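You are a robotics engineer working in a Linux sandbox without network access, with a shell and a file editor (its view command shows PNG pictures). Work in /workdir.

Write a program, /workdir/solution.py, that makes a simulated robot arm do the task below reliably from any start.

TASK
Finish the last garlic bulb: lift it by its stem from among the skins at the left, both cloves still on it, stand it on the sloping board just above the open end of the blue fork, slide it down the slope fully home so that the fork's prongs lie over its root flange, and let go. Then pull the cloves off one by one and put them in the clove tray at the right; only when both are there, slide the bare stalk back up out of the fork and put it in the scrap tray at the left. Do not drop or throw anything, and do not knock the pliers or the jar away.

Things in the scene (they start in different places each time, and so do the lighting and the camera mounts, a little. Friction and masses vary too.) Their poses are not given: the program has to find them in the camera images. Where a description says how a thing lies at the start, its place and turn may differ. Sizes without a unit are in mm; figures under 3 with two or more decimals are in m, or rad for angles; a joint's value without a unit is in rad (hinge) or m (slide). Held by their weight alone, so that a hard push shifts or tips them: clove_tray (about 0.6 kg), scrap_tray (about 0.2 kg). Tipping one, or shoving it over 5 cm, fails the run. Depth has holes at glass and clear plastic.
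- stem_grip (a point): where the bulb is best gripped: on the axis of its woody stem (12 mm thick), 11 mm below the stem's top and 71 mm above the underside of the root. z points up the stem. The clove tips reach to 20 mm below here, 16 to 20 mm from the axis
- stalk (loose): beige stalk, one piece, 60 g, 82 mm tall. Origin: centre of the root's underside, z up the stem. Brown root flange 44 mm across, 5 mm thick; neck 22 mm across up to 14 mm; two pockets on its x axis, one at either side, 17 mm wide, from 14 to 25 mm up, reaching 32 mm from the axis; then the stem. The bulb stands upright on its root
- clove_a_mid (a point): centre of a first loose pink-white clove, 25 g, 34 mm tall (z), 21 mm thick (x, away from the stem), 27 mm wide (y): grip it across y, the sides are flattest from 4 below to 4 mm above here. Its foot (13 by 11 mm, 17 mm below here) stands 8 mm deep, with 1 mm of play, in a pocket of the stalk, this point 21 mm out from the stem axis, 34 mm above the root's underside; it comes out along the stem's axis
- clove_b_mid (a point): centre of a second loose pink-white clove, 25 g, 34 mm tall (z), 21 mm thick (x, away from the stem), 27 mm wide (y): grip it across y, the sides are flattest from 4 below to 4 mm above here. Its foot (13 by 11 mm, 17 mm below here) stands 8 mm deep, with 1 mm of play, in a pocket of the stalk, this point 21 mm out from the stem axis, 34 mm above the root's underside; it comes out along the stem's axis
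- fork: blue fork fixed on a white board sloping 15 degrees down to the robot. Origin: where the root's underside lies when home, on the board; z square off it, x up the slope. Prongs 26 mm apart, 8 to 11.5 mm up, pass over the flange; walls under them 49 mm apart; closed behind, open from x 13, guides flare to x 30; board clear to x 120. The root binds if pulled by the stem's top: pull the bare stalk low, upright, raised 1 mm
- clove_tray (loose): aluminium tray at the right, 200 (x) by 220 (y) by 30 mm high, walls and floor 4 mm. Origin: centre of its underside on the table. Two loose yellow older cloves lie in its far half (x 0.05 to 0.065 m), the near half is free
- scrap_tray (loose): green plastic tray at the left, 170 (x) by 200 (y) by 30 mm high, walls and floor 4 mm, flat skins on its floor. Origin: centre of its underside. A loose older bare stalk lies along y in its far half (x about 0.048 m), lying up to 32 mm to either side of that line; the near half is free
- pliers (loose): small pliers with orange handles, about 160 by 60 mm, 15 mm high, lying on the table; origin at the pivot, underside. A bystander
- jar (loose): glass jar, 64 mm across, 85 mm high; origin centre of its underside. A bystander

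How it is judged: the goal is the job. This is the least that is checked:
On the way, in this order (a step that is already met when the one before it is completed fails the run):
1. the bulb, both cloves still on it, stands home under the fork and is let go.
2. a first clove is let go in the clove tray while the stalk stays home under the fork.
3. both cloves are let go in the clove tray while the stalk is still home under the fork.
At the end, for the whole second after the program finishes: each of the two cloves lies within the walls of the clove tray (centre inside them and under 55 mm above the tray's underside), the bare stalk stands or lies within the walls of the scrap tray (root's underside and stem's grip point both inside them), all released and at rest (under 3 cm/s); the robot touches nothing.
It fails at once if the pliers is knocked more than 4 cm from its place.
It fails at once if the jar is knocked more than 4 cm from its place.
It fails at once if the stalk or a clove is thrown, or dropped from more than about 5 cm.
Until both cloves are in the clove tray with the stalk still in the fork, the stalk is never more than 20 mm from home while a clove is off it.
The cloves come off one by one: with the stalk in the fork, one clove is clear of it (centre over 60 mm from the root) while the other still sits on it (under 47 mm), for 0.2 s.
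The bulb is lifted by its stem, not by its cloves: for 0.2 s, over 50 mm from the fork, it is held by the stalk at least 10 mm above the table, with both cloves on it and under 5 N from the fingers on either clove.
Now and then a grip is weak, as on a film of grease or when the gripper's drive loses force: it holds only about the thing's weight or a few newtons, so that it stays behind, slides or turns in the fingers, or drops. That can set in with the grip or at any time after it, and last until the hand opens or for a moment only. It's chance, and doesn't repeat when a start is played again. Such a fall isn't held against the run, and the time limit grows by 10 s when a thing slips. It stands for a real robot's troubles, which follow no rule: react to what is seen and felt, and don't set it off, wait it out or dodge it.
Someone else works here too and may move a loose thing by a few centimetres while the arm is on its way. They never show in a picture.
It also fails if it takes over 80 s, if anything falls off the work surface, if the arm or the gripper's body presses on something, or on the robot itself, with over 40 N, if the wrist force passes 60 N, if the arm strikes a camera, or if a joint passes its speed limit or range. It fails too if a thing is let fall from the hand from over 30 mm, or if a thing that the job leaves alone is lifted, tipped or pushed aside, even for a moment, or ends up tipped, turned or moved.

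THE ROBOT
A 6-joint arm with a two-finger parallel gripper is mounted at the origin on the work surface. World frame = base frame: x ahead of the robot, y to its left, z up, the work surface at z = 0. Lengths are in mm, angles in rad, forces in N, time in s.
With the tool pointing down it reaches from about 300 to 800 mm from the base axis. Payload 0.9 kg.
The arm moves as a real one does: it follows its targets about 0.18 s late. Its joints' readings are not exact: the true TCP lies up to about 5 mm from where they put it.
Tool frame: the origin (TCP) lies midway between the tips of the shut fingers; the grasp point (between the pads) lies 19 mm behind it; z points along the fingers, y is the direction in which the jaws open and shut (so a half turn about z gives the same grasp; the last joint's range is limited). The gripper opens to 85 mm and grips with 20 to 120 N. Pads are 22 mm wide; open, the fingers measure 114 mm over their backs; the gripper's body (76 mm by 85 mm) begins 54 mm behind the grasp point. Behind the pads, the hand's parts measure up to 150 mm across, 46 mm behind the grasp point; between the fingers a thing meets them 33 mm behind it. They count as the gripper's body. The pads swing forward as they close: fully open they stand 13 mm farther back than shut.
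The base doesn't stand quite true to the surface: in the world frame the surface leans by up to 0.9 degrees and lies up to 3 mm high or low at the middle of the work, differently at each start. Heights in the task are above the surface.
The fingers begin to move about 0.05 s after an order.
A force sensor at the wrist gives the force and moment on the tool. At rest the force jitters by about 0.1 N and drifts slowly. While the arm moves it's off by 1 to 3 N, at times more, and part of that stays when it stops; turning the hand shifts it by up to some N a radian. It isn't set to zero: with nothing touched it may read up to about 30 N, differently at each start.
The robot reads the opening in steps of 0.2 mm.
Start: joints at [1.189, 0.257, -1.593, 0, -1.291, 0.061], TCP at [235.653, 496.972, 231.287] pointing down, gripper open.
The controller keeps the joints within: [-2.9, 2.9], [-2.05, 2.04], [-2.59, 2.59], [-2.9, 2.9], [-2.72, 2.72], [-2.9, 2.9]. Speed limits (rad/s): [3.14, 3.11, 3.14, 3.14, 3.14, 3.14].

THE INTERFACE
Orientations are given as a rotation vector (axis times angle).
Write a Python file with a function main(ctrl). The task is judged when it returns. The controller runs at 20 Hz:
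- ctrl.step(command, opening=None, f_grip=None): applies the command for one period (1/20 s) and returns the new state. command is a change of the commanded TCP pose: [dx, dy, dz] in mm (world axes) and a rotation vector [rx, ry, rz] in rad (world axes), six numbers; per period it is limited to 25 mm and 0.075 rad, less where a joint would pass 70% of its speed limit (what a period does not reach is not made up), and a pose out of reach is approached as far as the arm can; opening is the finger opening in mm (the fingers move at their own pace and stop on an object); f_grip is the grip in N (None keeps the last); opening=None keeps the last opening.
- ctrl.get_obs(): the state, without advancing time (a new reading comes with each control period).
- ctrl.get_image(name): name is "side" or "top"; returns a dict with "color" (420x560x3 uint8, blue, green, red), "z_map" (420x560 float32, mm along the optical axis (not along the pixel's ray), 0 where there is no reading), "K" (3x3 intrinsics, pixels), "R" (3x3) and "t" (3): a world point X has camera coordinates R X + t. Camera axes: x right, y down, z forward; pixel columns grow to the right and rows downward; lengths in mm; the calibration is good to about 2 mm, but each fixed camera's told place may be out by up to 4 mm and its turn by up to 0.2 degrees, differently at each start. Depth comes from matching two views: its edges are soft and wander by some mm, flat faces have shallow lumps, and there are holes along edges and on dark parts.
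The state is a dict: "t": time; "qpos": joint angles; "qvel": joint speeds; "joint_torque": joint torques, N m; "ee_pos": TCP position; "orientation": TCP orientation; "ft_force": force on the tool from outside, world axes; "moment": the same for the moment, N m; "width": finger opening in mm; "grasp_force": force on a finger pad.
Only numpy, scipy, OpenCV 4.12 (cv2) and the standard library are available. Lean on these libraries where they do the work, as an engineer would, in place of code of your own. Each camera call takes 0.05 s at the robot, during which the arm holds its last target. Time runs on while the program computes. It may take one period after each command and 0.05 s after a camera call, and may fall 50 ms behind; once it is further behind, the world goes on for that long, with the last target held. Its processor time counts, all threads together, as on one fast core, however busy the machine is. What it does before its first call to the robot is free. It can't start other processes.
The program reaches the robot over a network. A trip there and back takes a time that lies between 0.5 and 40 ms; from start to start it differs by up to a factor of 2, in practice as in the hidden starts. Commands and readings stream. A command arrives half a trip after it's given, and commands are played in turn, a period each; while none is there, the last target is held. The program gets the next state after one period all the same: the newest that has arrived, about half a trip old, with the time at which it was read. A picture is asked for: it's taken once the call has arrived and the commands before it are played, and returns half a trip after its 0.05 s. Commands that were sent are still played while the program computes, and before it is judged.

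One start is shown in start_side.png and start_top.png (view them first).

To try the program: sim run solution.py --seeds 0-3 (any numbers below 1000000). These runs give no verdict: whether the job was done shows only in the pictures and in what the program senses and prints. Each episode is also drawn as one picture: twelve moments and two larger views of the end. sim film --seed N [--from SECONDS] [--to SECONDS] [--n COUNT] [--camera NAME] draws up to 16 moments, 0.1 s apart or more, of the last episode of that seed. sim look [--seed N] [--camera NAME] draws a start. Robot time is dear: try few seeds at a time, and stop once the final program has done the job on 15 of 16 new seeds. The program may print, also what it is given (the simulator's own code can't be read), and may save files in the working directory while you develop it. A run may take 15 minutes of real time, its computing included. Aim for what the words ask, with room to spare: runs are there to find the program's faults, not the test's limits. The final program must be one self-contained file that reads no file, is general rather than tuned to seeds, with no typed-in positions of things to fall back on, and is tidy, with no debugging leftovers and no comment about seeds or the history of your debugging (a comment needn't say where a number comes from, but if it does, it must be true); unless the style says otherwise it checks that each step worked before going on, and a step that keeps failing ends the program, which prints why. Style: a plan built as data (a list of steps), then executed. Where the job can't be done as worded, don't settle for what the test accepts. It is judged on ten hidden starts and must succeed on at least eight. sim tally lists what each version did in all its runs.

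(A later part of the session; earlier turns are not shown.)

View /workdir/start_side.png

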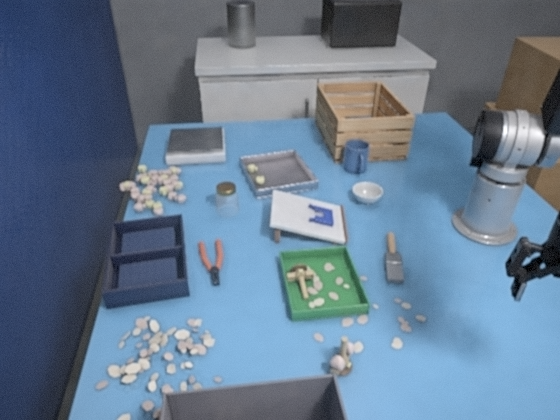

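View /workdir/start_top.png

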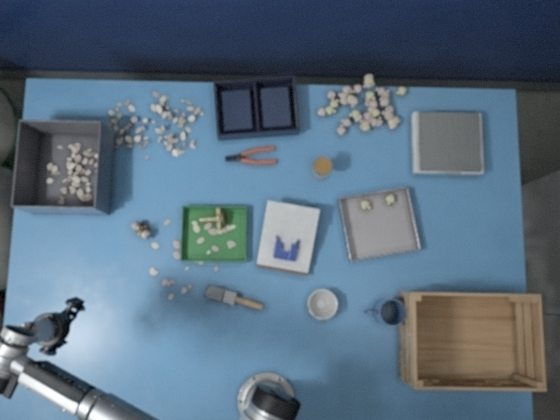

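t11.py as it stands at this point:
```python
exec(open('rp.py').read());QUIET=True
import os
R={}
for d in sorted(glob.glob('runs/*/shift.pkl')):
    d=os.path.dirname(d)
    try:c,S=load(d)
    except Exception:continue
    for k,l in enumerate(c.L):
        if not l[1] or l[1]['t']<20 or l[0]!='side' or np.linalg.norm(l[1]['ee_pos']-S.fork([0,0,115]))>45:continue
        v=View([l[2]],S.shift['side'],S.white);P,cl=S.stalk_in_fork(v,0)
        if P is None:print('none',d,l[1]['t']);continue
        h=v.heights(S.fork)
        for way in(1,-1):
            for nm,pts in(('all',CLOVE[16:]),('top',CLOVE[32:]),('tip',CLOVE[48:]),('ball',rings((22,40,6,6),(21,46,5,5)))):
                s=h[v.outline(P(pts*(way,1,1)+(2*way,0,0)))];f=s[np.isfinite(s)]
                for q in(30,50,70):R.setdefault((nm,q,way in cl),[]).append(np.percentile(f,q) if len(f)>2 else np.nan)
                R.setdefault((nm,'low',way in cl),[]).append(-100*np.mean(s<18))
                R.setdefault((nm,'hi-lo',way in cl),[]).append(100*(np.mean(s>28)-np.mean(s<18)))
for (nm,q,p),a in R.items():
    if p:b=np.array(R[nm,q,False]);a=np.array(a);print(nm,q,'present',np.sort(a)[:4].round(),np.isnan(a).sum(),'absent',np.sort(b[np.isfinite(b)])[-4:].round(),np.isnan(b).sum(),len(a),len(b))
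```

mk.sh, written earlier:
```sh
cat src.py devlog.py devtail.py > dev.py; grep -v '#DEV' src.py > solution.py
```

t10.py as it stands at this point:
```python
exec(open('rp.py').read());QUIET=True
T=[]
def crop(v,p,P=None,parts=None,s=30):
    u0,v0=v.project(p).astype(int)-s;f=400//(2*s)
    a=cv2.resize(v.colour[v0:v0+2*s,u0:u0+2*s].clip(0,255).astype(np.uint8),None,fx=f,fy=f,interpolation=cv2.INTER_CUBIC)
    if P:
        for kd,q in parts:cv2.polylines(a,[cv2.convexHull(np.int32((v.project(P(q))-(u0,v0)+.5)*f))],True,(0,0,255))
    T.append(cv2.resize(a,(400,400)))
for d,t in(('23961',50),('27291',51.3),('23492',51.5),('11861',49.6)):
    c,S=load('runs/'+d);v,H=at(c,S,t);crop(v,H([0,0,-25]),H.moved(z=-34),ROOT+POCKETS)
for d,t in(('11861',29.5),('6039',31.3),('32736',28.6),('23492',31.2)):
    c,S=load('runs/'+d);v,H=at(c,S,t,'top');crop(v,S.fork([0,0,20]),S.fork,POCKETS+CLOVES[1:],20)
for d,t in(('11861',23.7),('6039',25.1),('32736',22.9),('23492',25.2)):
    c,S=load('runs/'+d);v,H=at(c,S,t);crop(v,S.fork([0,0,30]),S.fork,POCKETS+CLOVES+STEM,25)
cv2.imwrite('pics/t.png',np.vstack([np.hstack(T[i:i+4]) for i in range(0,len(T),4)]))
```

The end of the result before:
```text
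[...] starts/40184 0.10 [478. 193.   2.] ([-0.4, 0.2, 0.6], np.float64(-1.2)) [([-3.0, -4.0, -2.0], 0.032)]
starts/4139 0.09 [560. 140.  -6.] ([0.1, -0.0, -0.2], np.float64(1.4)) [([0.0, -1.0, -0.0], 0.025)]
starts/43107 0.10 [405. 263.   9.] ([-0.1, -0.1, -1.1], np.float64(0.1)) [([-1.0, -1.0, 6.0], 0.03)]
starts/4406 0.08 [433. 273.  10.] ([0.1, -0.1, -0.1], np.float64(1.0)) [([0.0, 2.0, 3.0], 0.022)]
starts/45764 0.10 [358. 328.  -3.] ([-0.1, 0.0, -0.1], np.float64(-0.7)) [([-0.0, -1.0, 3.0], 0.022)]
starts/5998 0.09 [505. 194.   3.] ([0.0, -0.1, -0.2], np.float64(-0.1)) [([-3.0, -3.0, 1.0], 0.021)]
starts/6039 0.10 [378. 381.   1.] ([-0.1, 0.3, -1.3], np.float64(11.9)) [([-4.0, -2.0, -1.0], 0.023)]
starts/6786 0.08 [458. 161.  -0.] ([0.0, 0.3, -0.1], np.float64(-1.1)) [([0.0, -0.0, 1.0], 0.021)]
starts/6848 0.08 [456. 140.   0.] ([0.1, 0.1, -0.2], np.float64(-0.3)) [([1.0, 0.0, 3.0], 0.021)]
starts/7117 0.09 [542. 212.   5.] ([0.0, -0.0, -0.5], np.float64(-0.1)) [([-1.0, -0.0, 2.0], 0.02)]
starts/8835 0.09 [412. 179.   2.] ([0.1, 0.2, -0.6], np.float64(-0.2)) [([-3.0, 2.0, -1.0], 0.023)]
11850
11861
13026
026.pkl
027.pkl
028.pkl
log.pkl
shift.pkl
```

```bash
cd /workdir && sh mk.sh && cat devlog.py devtail.py | head -60; sim run solution.py --seeds 115 2>&1 | tail -20
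```

```text

TRACE=[]
def log(*a): print(f"{J.arm.state['t']:.1f}",*[x if isinstance(x,(str,bool,np.bool_)) else np.round(x,3 if np.abs(x).max()<.1 else 1) for x in a])
np.set_printoptions(suppress=True)
_w=[-9]
def WEAK(a):
    if a.state['t']-_w[0]>1:log("WEAK",a.state['width'],a.state['grasp_force'],a.grip);_w[0]=a.state['t']

import pickle,os,traceback
_main=main
class Rec:
    def __init__(s,c): s.c=c;s.ims=[];s.log=[]
    def step(s,*a):
        o=s.c.step(*a);s.log.append(o);return o
    def get_obs(s): return s.c.get_obs()
    def get_image(s,n):
        i=s.c.get_image(n);s.ims.append((n,s.log[-1] if s.log else None,i));return i
def main(ctrl):
    r=Rec(ctrl)
    try:_main(r)
    except Exception:traceback.print_exc(file=__import__('sys').stdout)
    d='runs/%d'%(abs(r.ims[0][2]['t'][0])*1000);os.makedirs(d,exist_ok=True);print(d)
    pickle.dump(J.scene.shift,open(d+'/shift.pkl','wb'))
    pickle.dump((r.log,TRACE),open(d+'/log.pkl','wb'))
    for k,(n,o,i) in enumerate(r.ims):pickle.dump((n,o,dict(i,z_map=i['z_map'].astype(np.float16))),open(f'{d}/{k:03d}.pkl','wb'))
seed 115: ran (35.37 s, 0.44 s of it while the program computed)
  peaks (forces smoothed over 0.04 s; joint_speed as a share of its limit): {'wrist_N': 23.88, 'joint_speed': 0.34}
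  printed:
    24.6 s: could not slide the bulb home: the root jams short of home
    26.9 s: could not slide the bulb home: the root jams short of home
    29.3 s: could not slide the bulb home: the root jams short of home
    31.6 s: could not slide the bulb home: the root jams short of home
    34.0 s: could not slide the bulb home: the root jams short of home
    Giving up: 'slide the bulb home' keeps failing.
seed 115 drawn, picture: /workdir/pics/film_94_115.png
1 run
```

```bash
cd /workdir && sim film --seed 115 --from 17 --to 26 --n 12 --camera side; sim run dev.py --seeds 115 2>&1 | tail -40; cat tr.py
```

```text
picture: /workdir/pics/part_2_115.png
    19.8 held [ 23.4  -0.  -47.4] -14.3 0.017
    22.0 lowered 2.5
    23.3 slide 23 39.6 -1.3 0.4 [6.5 1.1 2.1]
    24.2 slide 16 49.7 -1.0 -0.4 [-0.1  0.3  1.1]
    24.5 WEAK 11.6 5.8 25
    24.6 lowered -0.1
    24.6 s: could not slide the bulb home: the root jams short of home
    25.7 slide 20 37.7 -0.8 0.7 [6.7 0.6 1.7]
    26.6 slide 17 49.5 -0.2 -0.2 [-0.3  0.5  0.5]
    27.0 lowered 0.2
    27.0 s: could not slide the bulb home: the root jams short of home
    28.2 slide 22 34.6 -1.2 0.7 [6.1 1.1 2. ]
    29.3 slide 19 49.7 -0.5 -0.2 [-0.1  0.6  0.7]
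    29.7 lowered -0.2
    29.7 s: could not slide the bulb home: the root jams short of home
    32.4 slide 52 1.0 -0.3 0.3 [6.1 0.4 2.3]
    32.4 release 10.8 25.8
    33.6 stalk [ 2.1 -0.3 -0. ] -2.3 0.014 [1, -1]
    34.4 stalk [ 2.2 -0.3  0. ] -2.6 0.014 [1, -1]
    36.1 grasp 25.5 29.4 [-0.9 -0.4  1.1]
    39.1 clove tray [ 556.9 -370.6   -2.6] 4.0 96.2
    40.2 release 25.5 29.5
    42.8 pink 85 [ 487.8 -408.2    1.8] 13.2 False False
    43.2 stalk [ 0.7 -0.3 -0. ] -6.9 0.016 [-1]
    44.9 grasp 25.3 29.4 [-0.8 -0.   1.1]
    47.9 clove tray [ 556.9 -366.6   -2.7] 4.0 104.0
    49.0 release 25.3 29.5
    51.4 pink 97 [ 507.3 -327.7    1.3] 23.5 False False
    51.4 pink 99 [ 487.6 -408.7    1.8] 14.9 False False
    51.9 stalk [ 0.6 -0.3 -0. ] 0.0 0.015 []
    53.5 grasp 10.4 58.4 [-3.6 -0.3  7.8]
    56.1 slide 49 49.3 -0.3 0.009 [-0.1 -0.2 -1.1]
    59.3 scrap tray [620.9 321.4  -6.2] 0.0 96.5
    61.8 lowered 0.4
    61.8 release 10.4 59.1
    63.1 final [  -2.7   -3.5 -125. ] 0.02
    63.1 s: done
    runs/2487
seed 115 drawn, picture: /workdir/pics/film_95_115.png
1 run
import pickle,sys,numpy as np
L,T=pickle.load(open(sys.argv[1]+'/log.pkl','rb'))
np.set_printoptions(suppress=True,linewidth=200,threshold=100000);print(np.array(T)[::int(sys.argv[2])].round(1))
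```

View /workdir/pics/part_2_115.png

```bash
cd /workdir && cat > t10.py <<'E'
exec(open('rp.py').read())
L,T=pickle.load(open('runs/2487/log.pkl','rb'))
for o in L:
    if 14.5<o['t']<24.8 and round(o['t']*20)%2==0:print(round(o['t'],2),o['ee_pos'].round(1),round(o['width'],1),round(o['grasp_force'],1),(o['ft_force']-L[300]['ft_force']).round(1))
c,S=load('runs/2487')
print([(l[0],l[1] and round(l[1]['t'],1)) for l in c.L])
row=[]
for t in (19.8,):
    v,hand=at(c,S,t)
    u0,v0=np.int32(v.project(hand([0,0,-15])))-35
    base=cv2.resize(np.uint8(v.colour.clip(0,255))[v0:v0+70,u0:u0+70],None,fx=10,fy=10,interpolation=cv2.INTER_CUBIC)
    a=base.copy();p=hand.moved(z=-55)
    for k,P in BULB:cv2.polylines(a,[cv2.convexHull(np.int32((v.project(p(P))-(u0,v0)+.5)*10))],True,(0,0,255))
    row+=[base,a]
cv2.imwrite('pics/t.png',np.hstack(row))
E
python3 t10.py
```

View /workdir/pics/t.png

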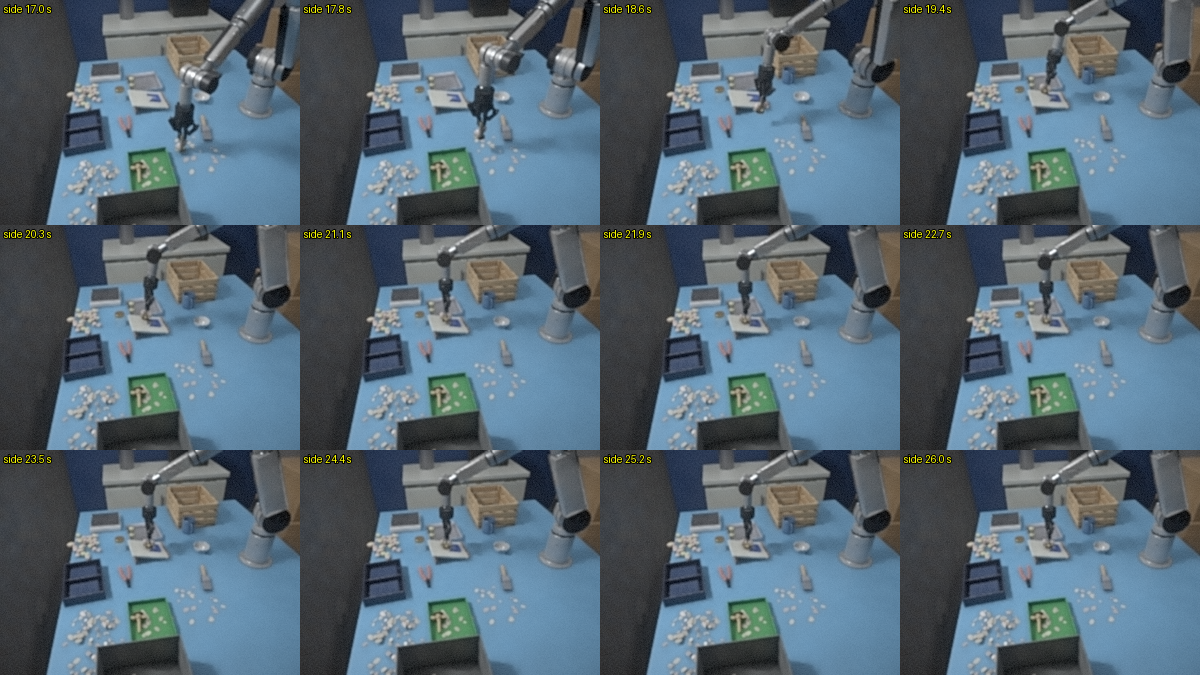

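```text
14.51 [472.7 236.5 128. ] 44.1 0.0 [-0.3  0.8 -0.4]
14.61 [473.1 237.2 125.1] 44.1 0.0 [-0.4  0.5 -0. ]
14.71 [473.3 237.7 124.3] 44.1 0.0 [-0.   0.4 -0.1]
14.81 [473.4 238.  124. ] 44.1 0.0 [-0.1  0.3  0.2]
14.98 [473.4 238.4 123.6] 44.1 0.0 [-0.2  0.1  0.3]
15.08 [473.8 238.8 122.9] 44.1 0.0 [-0.1  0.1 -0.1]
15.18 [475.  239.6 119.5] 44.1 0.0 [ 0.3 -0.   0.9]
15.28 [474.4 239.3 110.3] 44.1 0.0 [ 0.1 -0.4  0.6]
15.38 [473.7 238.9  97.9] 44.1 0.0 [-0.  -0.3  0.5]
15.48 [473.2 238.6  84.2] 44.1 0.0 [ 0.2 -0.1 -0.4]
15.58 [472.9 238.4  71.2] 44.1 0.0 [-0.6  0.9 -0. ]
15.68 [472.6 238.3  60.3] 44.1 0.0 [ 0.6  0.  -0.3]
15.78 [472.4 238.2  53.5] 44.1 0.0 [-0.1 -0.2 -0.7]
15.88 [472.6 238.3  51.1] 44.1 0.0 [0. 0. 0.]
15.98 [472.9 238.5  50.8] 44.1 0.0 [0.1 0.3 0.1]
16.08 [473.  238.5  50.7] 41.6 0.0 [ 0.   0.3 -0.2]
16.18 [473.  238.5  50.6] 26.9 0.0 [-0.1  0.2 -0.1]
16.28 [472.9 238.5  50.4] 12.0 0.7 [-1.1  1.   0.7]
16.38 [473.  238.4  50.4] 10.0 58.5 [-0.1  0.2  4.4]
16.48 [473.  238.4  50.4] 10.0 58.5 [-0.3  0.   4.5]
16.58 [473.  238.4  50.4] 10.0 58.5 [-0.2  0.2  4.6]
16.68 [472.5 238.1  50.5] 10.0 58.4 [ 0.5  0.6 -0.7]
16.78 [470.3 236.8  53.1] 10.0 58.4 [ 0.3 -0.5 -1.2]
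16.88 [470.2 236.8  59.8] 10.0 58.4 [-0.4 -0.4 -1.6]
16.98 [471.7 237.7  68.3] 10.0 58.4 [-0.2 -0.6 -1.6]
17.08 [472.5 238.1  75.5] 10.0 58.4 [-0.5  0.1 -1.4]
17.18 [472.8 238.3  80.6] 10.0 58.4 [-0.1  0.1 -1. ]
17.28 [472.8 238.3  83.4] 10.0 58.4 [-0.2  0.2 -1.7]
17.38 [472.2 237.9  88.6] 10.0 58.4 [-0.2  0.2 -2.6]
17.48 [472.4 238.  101. ] 10.0 58.4 [ 0.1  0.3 -1.9]
17.58 [473.1 238.4 117.1] 10.0 58.4 [-0.6  0.2 -0.9]
17.68 [474.3 235.7 129.4] 10.0 58.4 [-0.5  0.9 -0.1]
17.78 [478.  228.  135.7] 10.0 58.4 [ 0.1  0.7 -1. ]
17.88 [480.1 213.8 136.2] 10.0 58.4 [-0.   0.3 -0.5]
17.98 [484.  196.1 135.8] 10.0 58.4 [-0.2  0.2 -1.3]
18.08 [489.3 175.5 136.1] 10.0 58.4 [-0.   0.1 -0.8]
18.18 [495.1 152.4 136.3] 10.0 58.4 [-1.5  0.1 -1.1]
18.28 [501.6 126.9 136.5] 10.0 58.4 [-1.3  1.  -1.7]
18.38 [508.4  99.7 136.7] 10.0 58.4 [-0.   1.9 -1.3]
18.48 [515.4  71.4 136.8] 10.0 58.4 [-0.5  0.4 -2.5]
18.58 [522.6  42.6 137. ] 10.0 58.4 [-0.2 -0.1 -1.3]
18.68 [529.5  13.9 137.3] 10.0 58.4 [-0.4 -0.1 -1.5]
18.78 [534.7 -14.2 137.7] 10.0 58.4 [ 0.4  0.2 -1.3]
18.88 [540.7 -40.9 138.1] 10.0 58.4 [-1.1  0.3 -1.1]
18.98 [546.8 -65.6 138.2] 10.0 58.4 [-0.6 -0.2 -0.6]
19.08 [552.1 -87.9 138.2] 10.0 58.4 [-0.9 -0.6 -1.2]
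19.18 [ 556.7 -107.   138.2] 10.0 58.4 [-0.4 -0.8 -1.9]
19.28 [ 560.7 -122.3  138.2] 10.0 58.4 [-0.3 -0.8 -1.4]
19.38 [ 564.2 -133.1  137.8] 10.0 58.4 [ 0.1 -0.3 -2.2]
19.48 [ 566.4 -138.9  135.4] 10.0 58.4 [-0.2  0.2 -1.5]
19.58 [ 567.8 -140.8  131. ] 10.0 58.4 [ 0.5  0.4 -1.4]
19.68 [ 568.7 -141.2  128.5] 10.0 58.4 [ 0.2  0.4 -1.8]
19.78 [ 569.1 -141.3  128. ] 10.0 58.4 [ 0.2  0.3 -1.7]
19.91 [ 569.1 -141.5  127.8] 10.0 58.4 [-0.2  0.4 -1.4]
20.01 [ 568.7 -141.5  127.1] 10.0 58.4 [-0.2  0.3 -1.4]
20.11 [ 565.6 -142.   125.1] 10.0 58.4 [-1.1 -0.6 -1.6]
20.21 [ 565.6 -143.   125.4] 10.0 58.4 [-1.4  0.1 -1.2]
20.31 [ 566.2 -142.9  125.2] 10.0 58.4 [-0.  -0.4 -1.3]
20.41 [ 566.6 -142.7  124.4] 10.0 58.4 [-0.8  0.6 -1.9]
20.51 [ 566.8 -142.5  123.4] 10.0 58.4 [ 0.4  0.  -1.8]
20.61 [ 566.5 -142.6  123.9] 10.0 58.4 [-0.1  0.4 -1.5]
20.71 [ 567.1 -142.4  125.3] 10.0 58.4 [-0.1  0.5 -0.7]
20.81 [ 567.8 -142.   124.4] 10.0 58.4 [ 0.1  0.7 -1. ]
20.91 [ 567.7 -141.5  121.6] 10.0 58.4 [-0.2  0.9 -1.2]
21.01 [ 569.  -141.4  118.4] 10.0 58.4 [ 0.   0.3 -1.6]
21.11 [ 570.1 -141.3  115.3] 10.0 58.4 [ 0.4  0.2 -1.1]
21.21 [ 571.1 -141.2  112.2] 10.0 58.4 [ 0.2  0.8 -1.7]
21.31 [ 572.  -141.1  109.3] 10.0 58.4 [-0.5  0.5 -1.5]
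21.41 [ 572.4 -141.1  107.5] 10.0 58.4 [-0.2  0.6 -1.3]
21.51 [ 572.8 -141.1  106.5] 10.0 58.4 [ 0.2  0.1 -1.2]
21.61 [ 573.1 -141.1  105.7] 10.0 58.4 [ 0.1  0.4 -1.3]
21.71 [ 573.4 -141.1  104.8] 10.0 58.4 [-0.5  0.3 -1.4]
21.81 [ 573.7 -141.1  104.2] 10.0 58.6 [-1.9  0.7  2.9]
21.91 [ 573.9 -141.2  104.1] 10.0 59.1 [-3.5  1.1  6.2]
22.01 [ 574.  -141.2  104.2] 10.0 58.9 [-3.4  0.9  5.1]
22.11 [ 573.8 -141.2  104.2] 10.0 58.8 [-1.4 -0.2  2.7]
22.21 [ 573.7 -141.2  104.2] 10.0 58.7 [-1.2 -0.2  2.2]
22.31 [ 573.8 -141.2  104.4] 10.0 58.6 [-0.4  0.1 -1.3]
22.41 [ 574.  -141.2  105.2] 10.0 58.6 [-0.1  0.2 -1.6]
22.51 [ 573.4 -141.1  106.3] 10.0 58.6 [ 0.4  0.2 -1.2]
22.61 [ 570.3 -140.5  105.5] 10.0 58.6 [ 0.3  0.6 -1.7]
22.71 [ 567.4 -140.3  104.3] 10.0 58.6 [ 0.   0.3 -1.5]
22.81 [ 564.3 -141.1  103.2] 10.0 58.6 [-0.1  0.5 -1.7]
22.91 [ 561.1 -142.3  102.1] 10.0 58.6 [ 0.2  0.4 -1.1]
23.01 [ 558.  -143.4  101.1] 10.0 58.5 [ 1.   0.  -1.3]
23.11 [ 556.2 -144.2  100.8] 10.0 58.4 [3.7 1.3 0.7]
23.21 [ 554.6 -144.6  100.8] 10.0 58.6 [7.4 1.8 2.3]
23.31 [ 553.9 -144.6  101. ] 10.0 58.5 [7.3 2.3 0.4]
23.41 [ 553.3 -144.6  101.9] 10.0 58.5 [-0.3  0.3 -1. ]
23.51 [ 553.6 -144.6  102. ] 10.0 58.6 [-1.1  0.5  1.2]
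23.61 [ 554.7 -144.9  101.9] 10.0 58.8 [-1.2  0.8  2.6]
23.71 [ 556.  -145.1  101.9] 10.0 58.8 [-1.3  0.5  2.1]
23.81 [ 557.9 -145.4  101.8] 10.0 58.7 [-0.8 -0.2  0.6]
23.91 [ 560.6 -144.7  101.9] 10.0 58.7 [-0.6  0.2 -1.2]
24.01 [ 563.7 -143.7  102.3] 10.0 58.7 [ 0.1  0.2 -1.1]
24.11 [ 566.9 -142.8  103.2] 10.0 58.7 [ 0.   0.5 -1.4]
24.21 [ 568.8 -142.4  103.6] 10.0 58.7 [-0.8  0.5 -1.9]
24.31 [ 568.  -142.2  103. ] 10.0 58.7 [ 0.7  0.2 -1.7]
24.41 [ 567.1 -142.   102.4] 10.0 59.0 [-0.1 -0.4  3.2]
24.51 [ 566.3 -141.9  102. ] 11.6 5.8 [-0.5  0.3 -0.8]
24.61 [ 566.7 -141.9  103.5] 10.8 25.3 [-0.1  0.5 -1.4]
24.71 [ 566.6 -141.9  104.3] 10.8 25.3 [ 0.2  0.2 -1.6]
fork [ 535.6 -145.2   45.6] 5.7 36.4 [ 2.6  3.3 -6.6] 4.8
calib [ -3.1  -0.6 -12.8] [-6.9 -4.3 -7.1] [-7.6 -1.9 -8.3]
clove tray [ 556.9 -366.6   -2.7] 4.0 171.9
scrap tray [620.9 321.4  -6.2] 0.0 162.9
[('top', None), ('top', None), ('top', None), ('side', None), ('side', None), ('side', 14.8), ('side', 19.8), ('side', 33.6), ('side', 34.4), ('top', 39.1), ('top', 42.8), ('top', 42.8), ('side', 43.2), ('top', 47.9), ('top', 51.4), ('top', 51.4), ('side', 51.9), ('top', 59.3), ('side', 63.1)]
```

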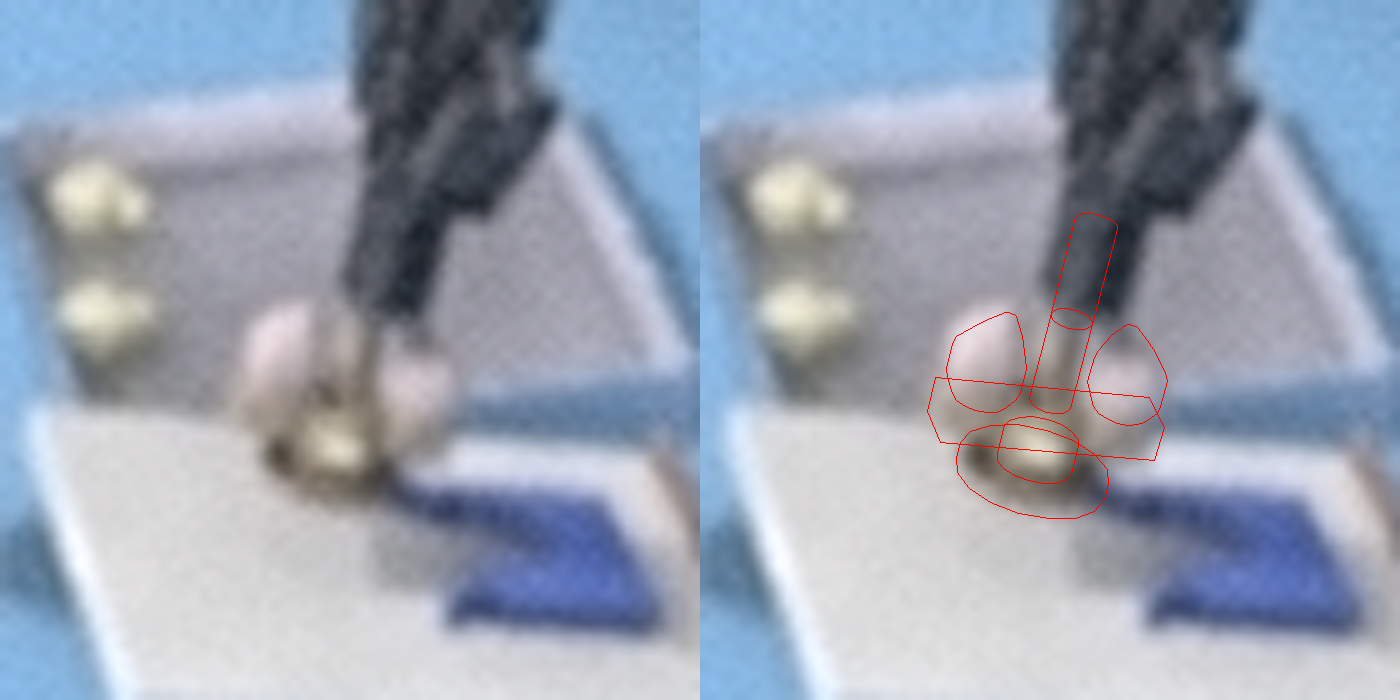

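```bash
cd /workdir && cat > t11.py <<'E'
exec(open('rp.py').read())
QUIET=True
D=[];T=[]
for d in sorted(glob.glob('runs/*')):
    try:c,S=load(d)
    except Exception as e:print(d,'skip',repr(e)[:60]);continue
    for l in c.L:
        if l[0]=='side' and l[1] and 7<l[1]['width']<16 and l[1]['t']<32 and l[1]['grasp_force']>0:
            v,hand=at(c,S,l[1]['t'])
            if np.linalg.norm(S.fork.local(hand.p)[:2]-(58,0))>15:continue
            D.append((d,l[1]['t'],l[1]['grasp_force']))
            P=hand.local(v.points(v.outline(hand(box((-60,60),(-30,30),(-60,0))))))
            h=S.fork.local(hand(P))[:,2]
            k=(h>17)&(P[:,2]<-6)&(np.abs(P[:,1])<40)&(np.abs(P[:,0])<60)
            Q=P[k]
            seen,m=S.match_from_side(ROOT+POCKETS+STEM[:1]+CLOVES,[hand.moved(pitch=p).moved(z=-55) for p in (0,-.2,.2)],("x","z","pitch"),v)
            print(d,round(l[1]['t'],1),round(l[1]['grasp_force']),'h',S.fork.local(hand.p)[2].round(),len(Q),Q.mean(0).round(1),np.percentile(Q[:,0],[10,90]).mean().round(1),'| col',hand.local(seen.p).round(1),np.degrees((hand.R.inv()*seen.R).as_rotvec()[1]).round(1))
            u0,v0=np.int32(v.project(hand([0,0,-25])))-30
            a=cv2.resize(np.uint8(v.colour.clip(0,255))[v0:v0+60,u0:u0+60],None,fx=3,fy=3)
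            b=cv2.applyColorMap(cv2.resize(np.uint8(np.clip(np.nan_to_num(v.heights(S.fork),nan=-20)*2.5+50,0,255))[v0:v0+60,u0:u0+60],None,fx=3,fy=3,interpolation=0),cv2.COLORMAP_JET)
            for kk,PP in BULB:cv2.polylines(b,[cv2.convexHull(np.int32((v.project(hand.moved(z=-55)(PP))-(u0,v0)+.5)*3))],True,(0,0,0))
            T.append(np.hstack([a,b]));break
while len(T)%5:T.append(T[0]*0)
cv2.imwrite('pics/t.png',np.vstack([np.hstack(T[i:i+5]) for i in range(0,len(T),5)]))
E
python3 t11.py
```

View /workdir/pics/t.png

```text
runs/11850 30.2 58 h 82.0 412 [ -3.7  -1.5 -34.3] -3.2 | col [ -0.9  -0.  -54.1] -0.4
runs/11861 16.8 58 h 82.0 365 [ -3.6  -4.2 -33.5] -3.6 | col [  1.5  -0.  -54.3] -2.4
runs/13026 23.0 58 h 83.0 308 [ -2.   -5.1 -36.5] -3.4 | col [ -1.8   0.  -53.8] -1.0
runs/15018 20.6 58 h 83.0 384 [  3.3   0.4 -36.5] 3.0 | col [  2.9   0.  -56. ] -1.2
runs/16187 22.2 58 h 82.0 378 [ -0.9   1.8 -34.1] 0.0 | col [  2.6   0.  -53.5] -1.9
runs/1941 17.2 58 h 82.0 332 [  3.5   0.6 -36.2] 2.8 | col [  4.3  -0.  -57.8] -3.1
runs/19608 skip FileNotFoundError(2, 'No such file or directory')
runs/2165 skip FileNotFoundError(2, 'No such file or directory')
runs/23492 18.4 58 h 82.0 387 [  1.9  -1.8 -37.3] 0.9 | col [  3.6   0.  -58.7] -1.2
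runs/2388 16.7 58 h 82.0 269 [  0.6  -2.2 -39.9] 1.0 | col [ -0.8   0.  -56.5] 2.7
runs/23961 17.8 58 h 82.0 310 [  5.5   2.  -35.1] 4.2 | col [  1.3   0.  -54.8] 1.8
runs/2487 19.8 58 h 83.0 246 [ -2.6  -5.2 -37.2] -2.9 | col [  5.9  -0.  -56.5] -4.6
runs/27291 18.9 58 h 82.0 262 [  0.7  -2.4 -33.9] 1.2 | col [  0.5   0.  -57.4] 1.0
runs/31342 skip FileNotFoundError(2, 'No such file or directory')
runs/32736 16.4 58 h 82.0 331 [  2.6   3.7 -37.2] 2.7 | col [ -1.4  -0.  -56.3] 1.6
runs/32829 17.1 58 h 82.0 351 [-11.7  -3.9 -36. ] -12.5 | col [ -4.3  -0.  -52.1] -4.0
runs/32855 17.3 58 h 82.0 376 [ -3.2  -2.4 -36.7] -3.5 | col [  0.2  -0.  -53.9] -4.2
runs/3484 17.0 58 h 82.0 344 [  2.2   0.2 -34.7] 1.2 | col [  2.2  -0.  -56.1] -5.1
runs/3606 16.1 58 h 82.0 359 [ -0.7  -4.  -38.9] -0.5 | col [ -3.8   0.  -55. ] 0.5
runs/40184 17.7 58 h 82.0 285 [  1.1   0.8 -32.9] 0.8 | col [ -2.    0.  -55.6] 6.4
runs/4139 17.7 58 h 82.0 270 [ -4.8  -3.8 -33. ] -5.5 | col [ -0.2  -0.  -55.7] 1.6
runs/4158 18.5 58 h 82.0 336 [ -7.4  -1.5 -40.1] -8.4 | col [ -7.3   0.  -57.5] 6.2
runs/43107 18.2 58 h 82.0 315 [ -2.   -1.4 -37.8] -1.9 | col [ -3.6   0.  -58.9] -0.0
runs/5998 17.8 58 h 82.0 289 [  0.7  -3.1 -35. ] 0.5 | col [  2.8   0.  -55.6] -0.7
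runs/6039 18.6 58 h 82.0 311 [  2.7   2.3 -35.8] 2.3 | col [  0.8   0.  -57.1] -1.0
runs/7117 16.4 58 h 82.0 354 [ -4.5  -1.7 -36.3] -3.2 | col [ -2.9   0.  -57. ] 1.6
runs/9248 23.0 58 h 82.0 353 [ -3.7  -0.  -31.9] -3.8 | col [  0.2   0.  -54. ] -3.0
```

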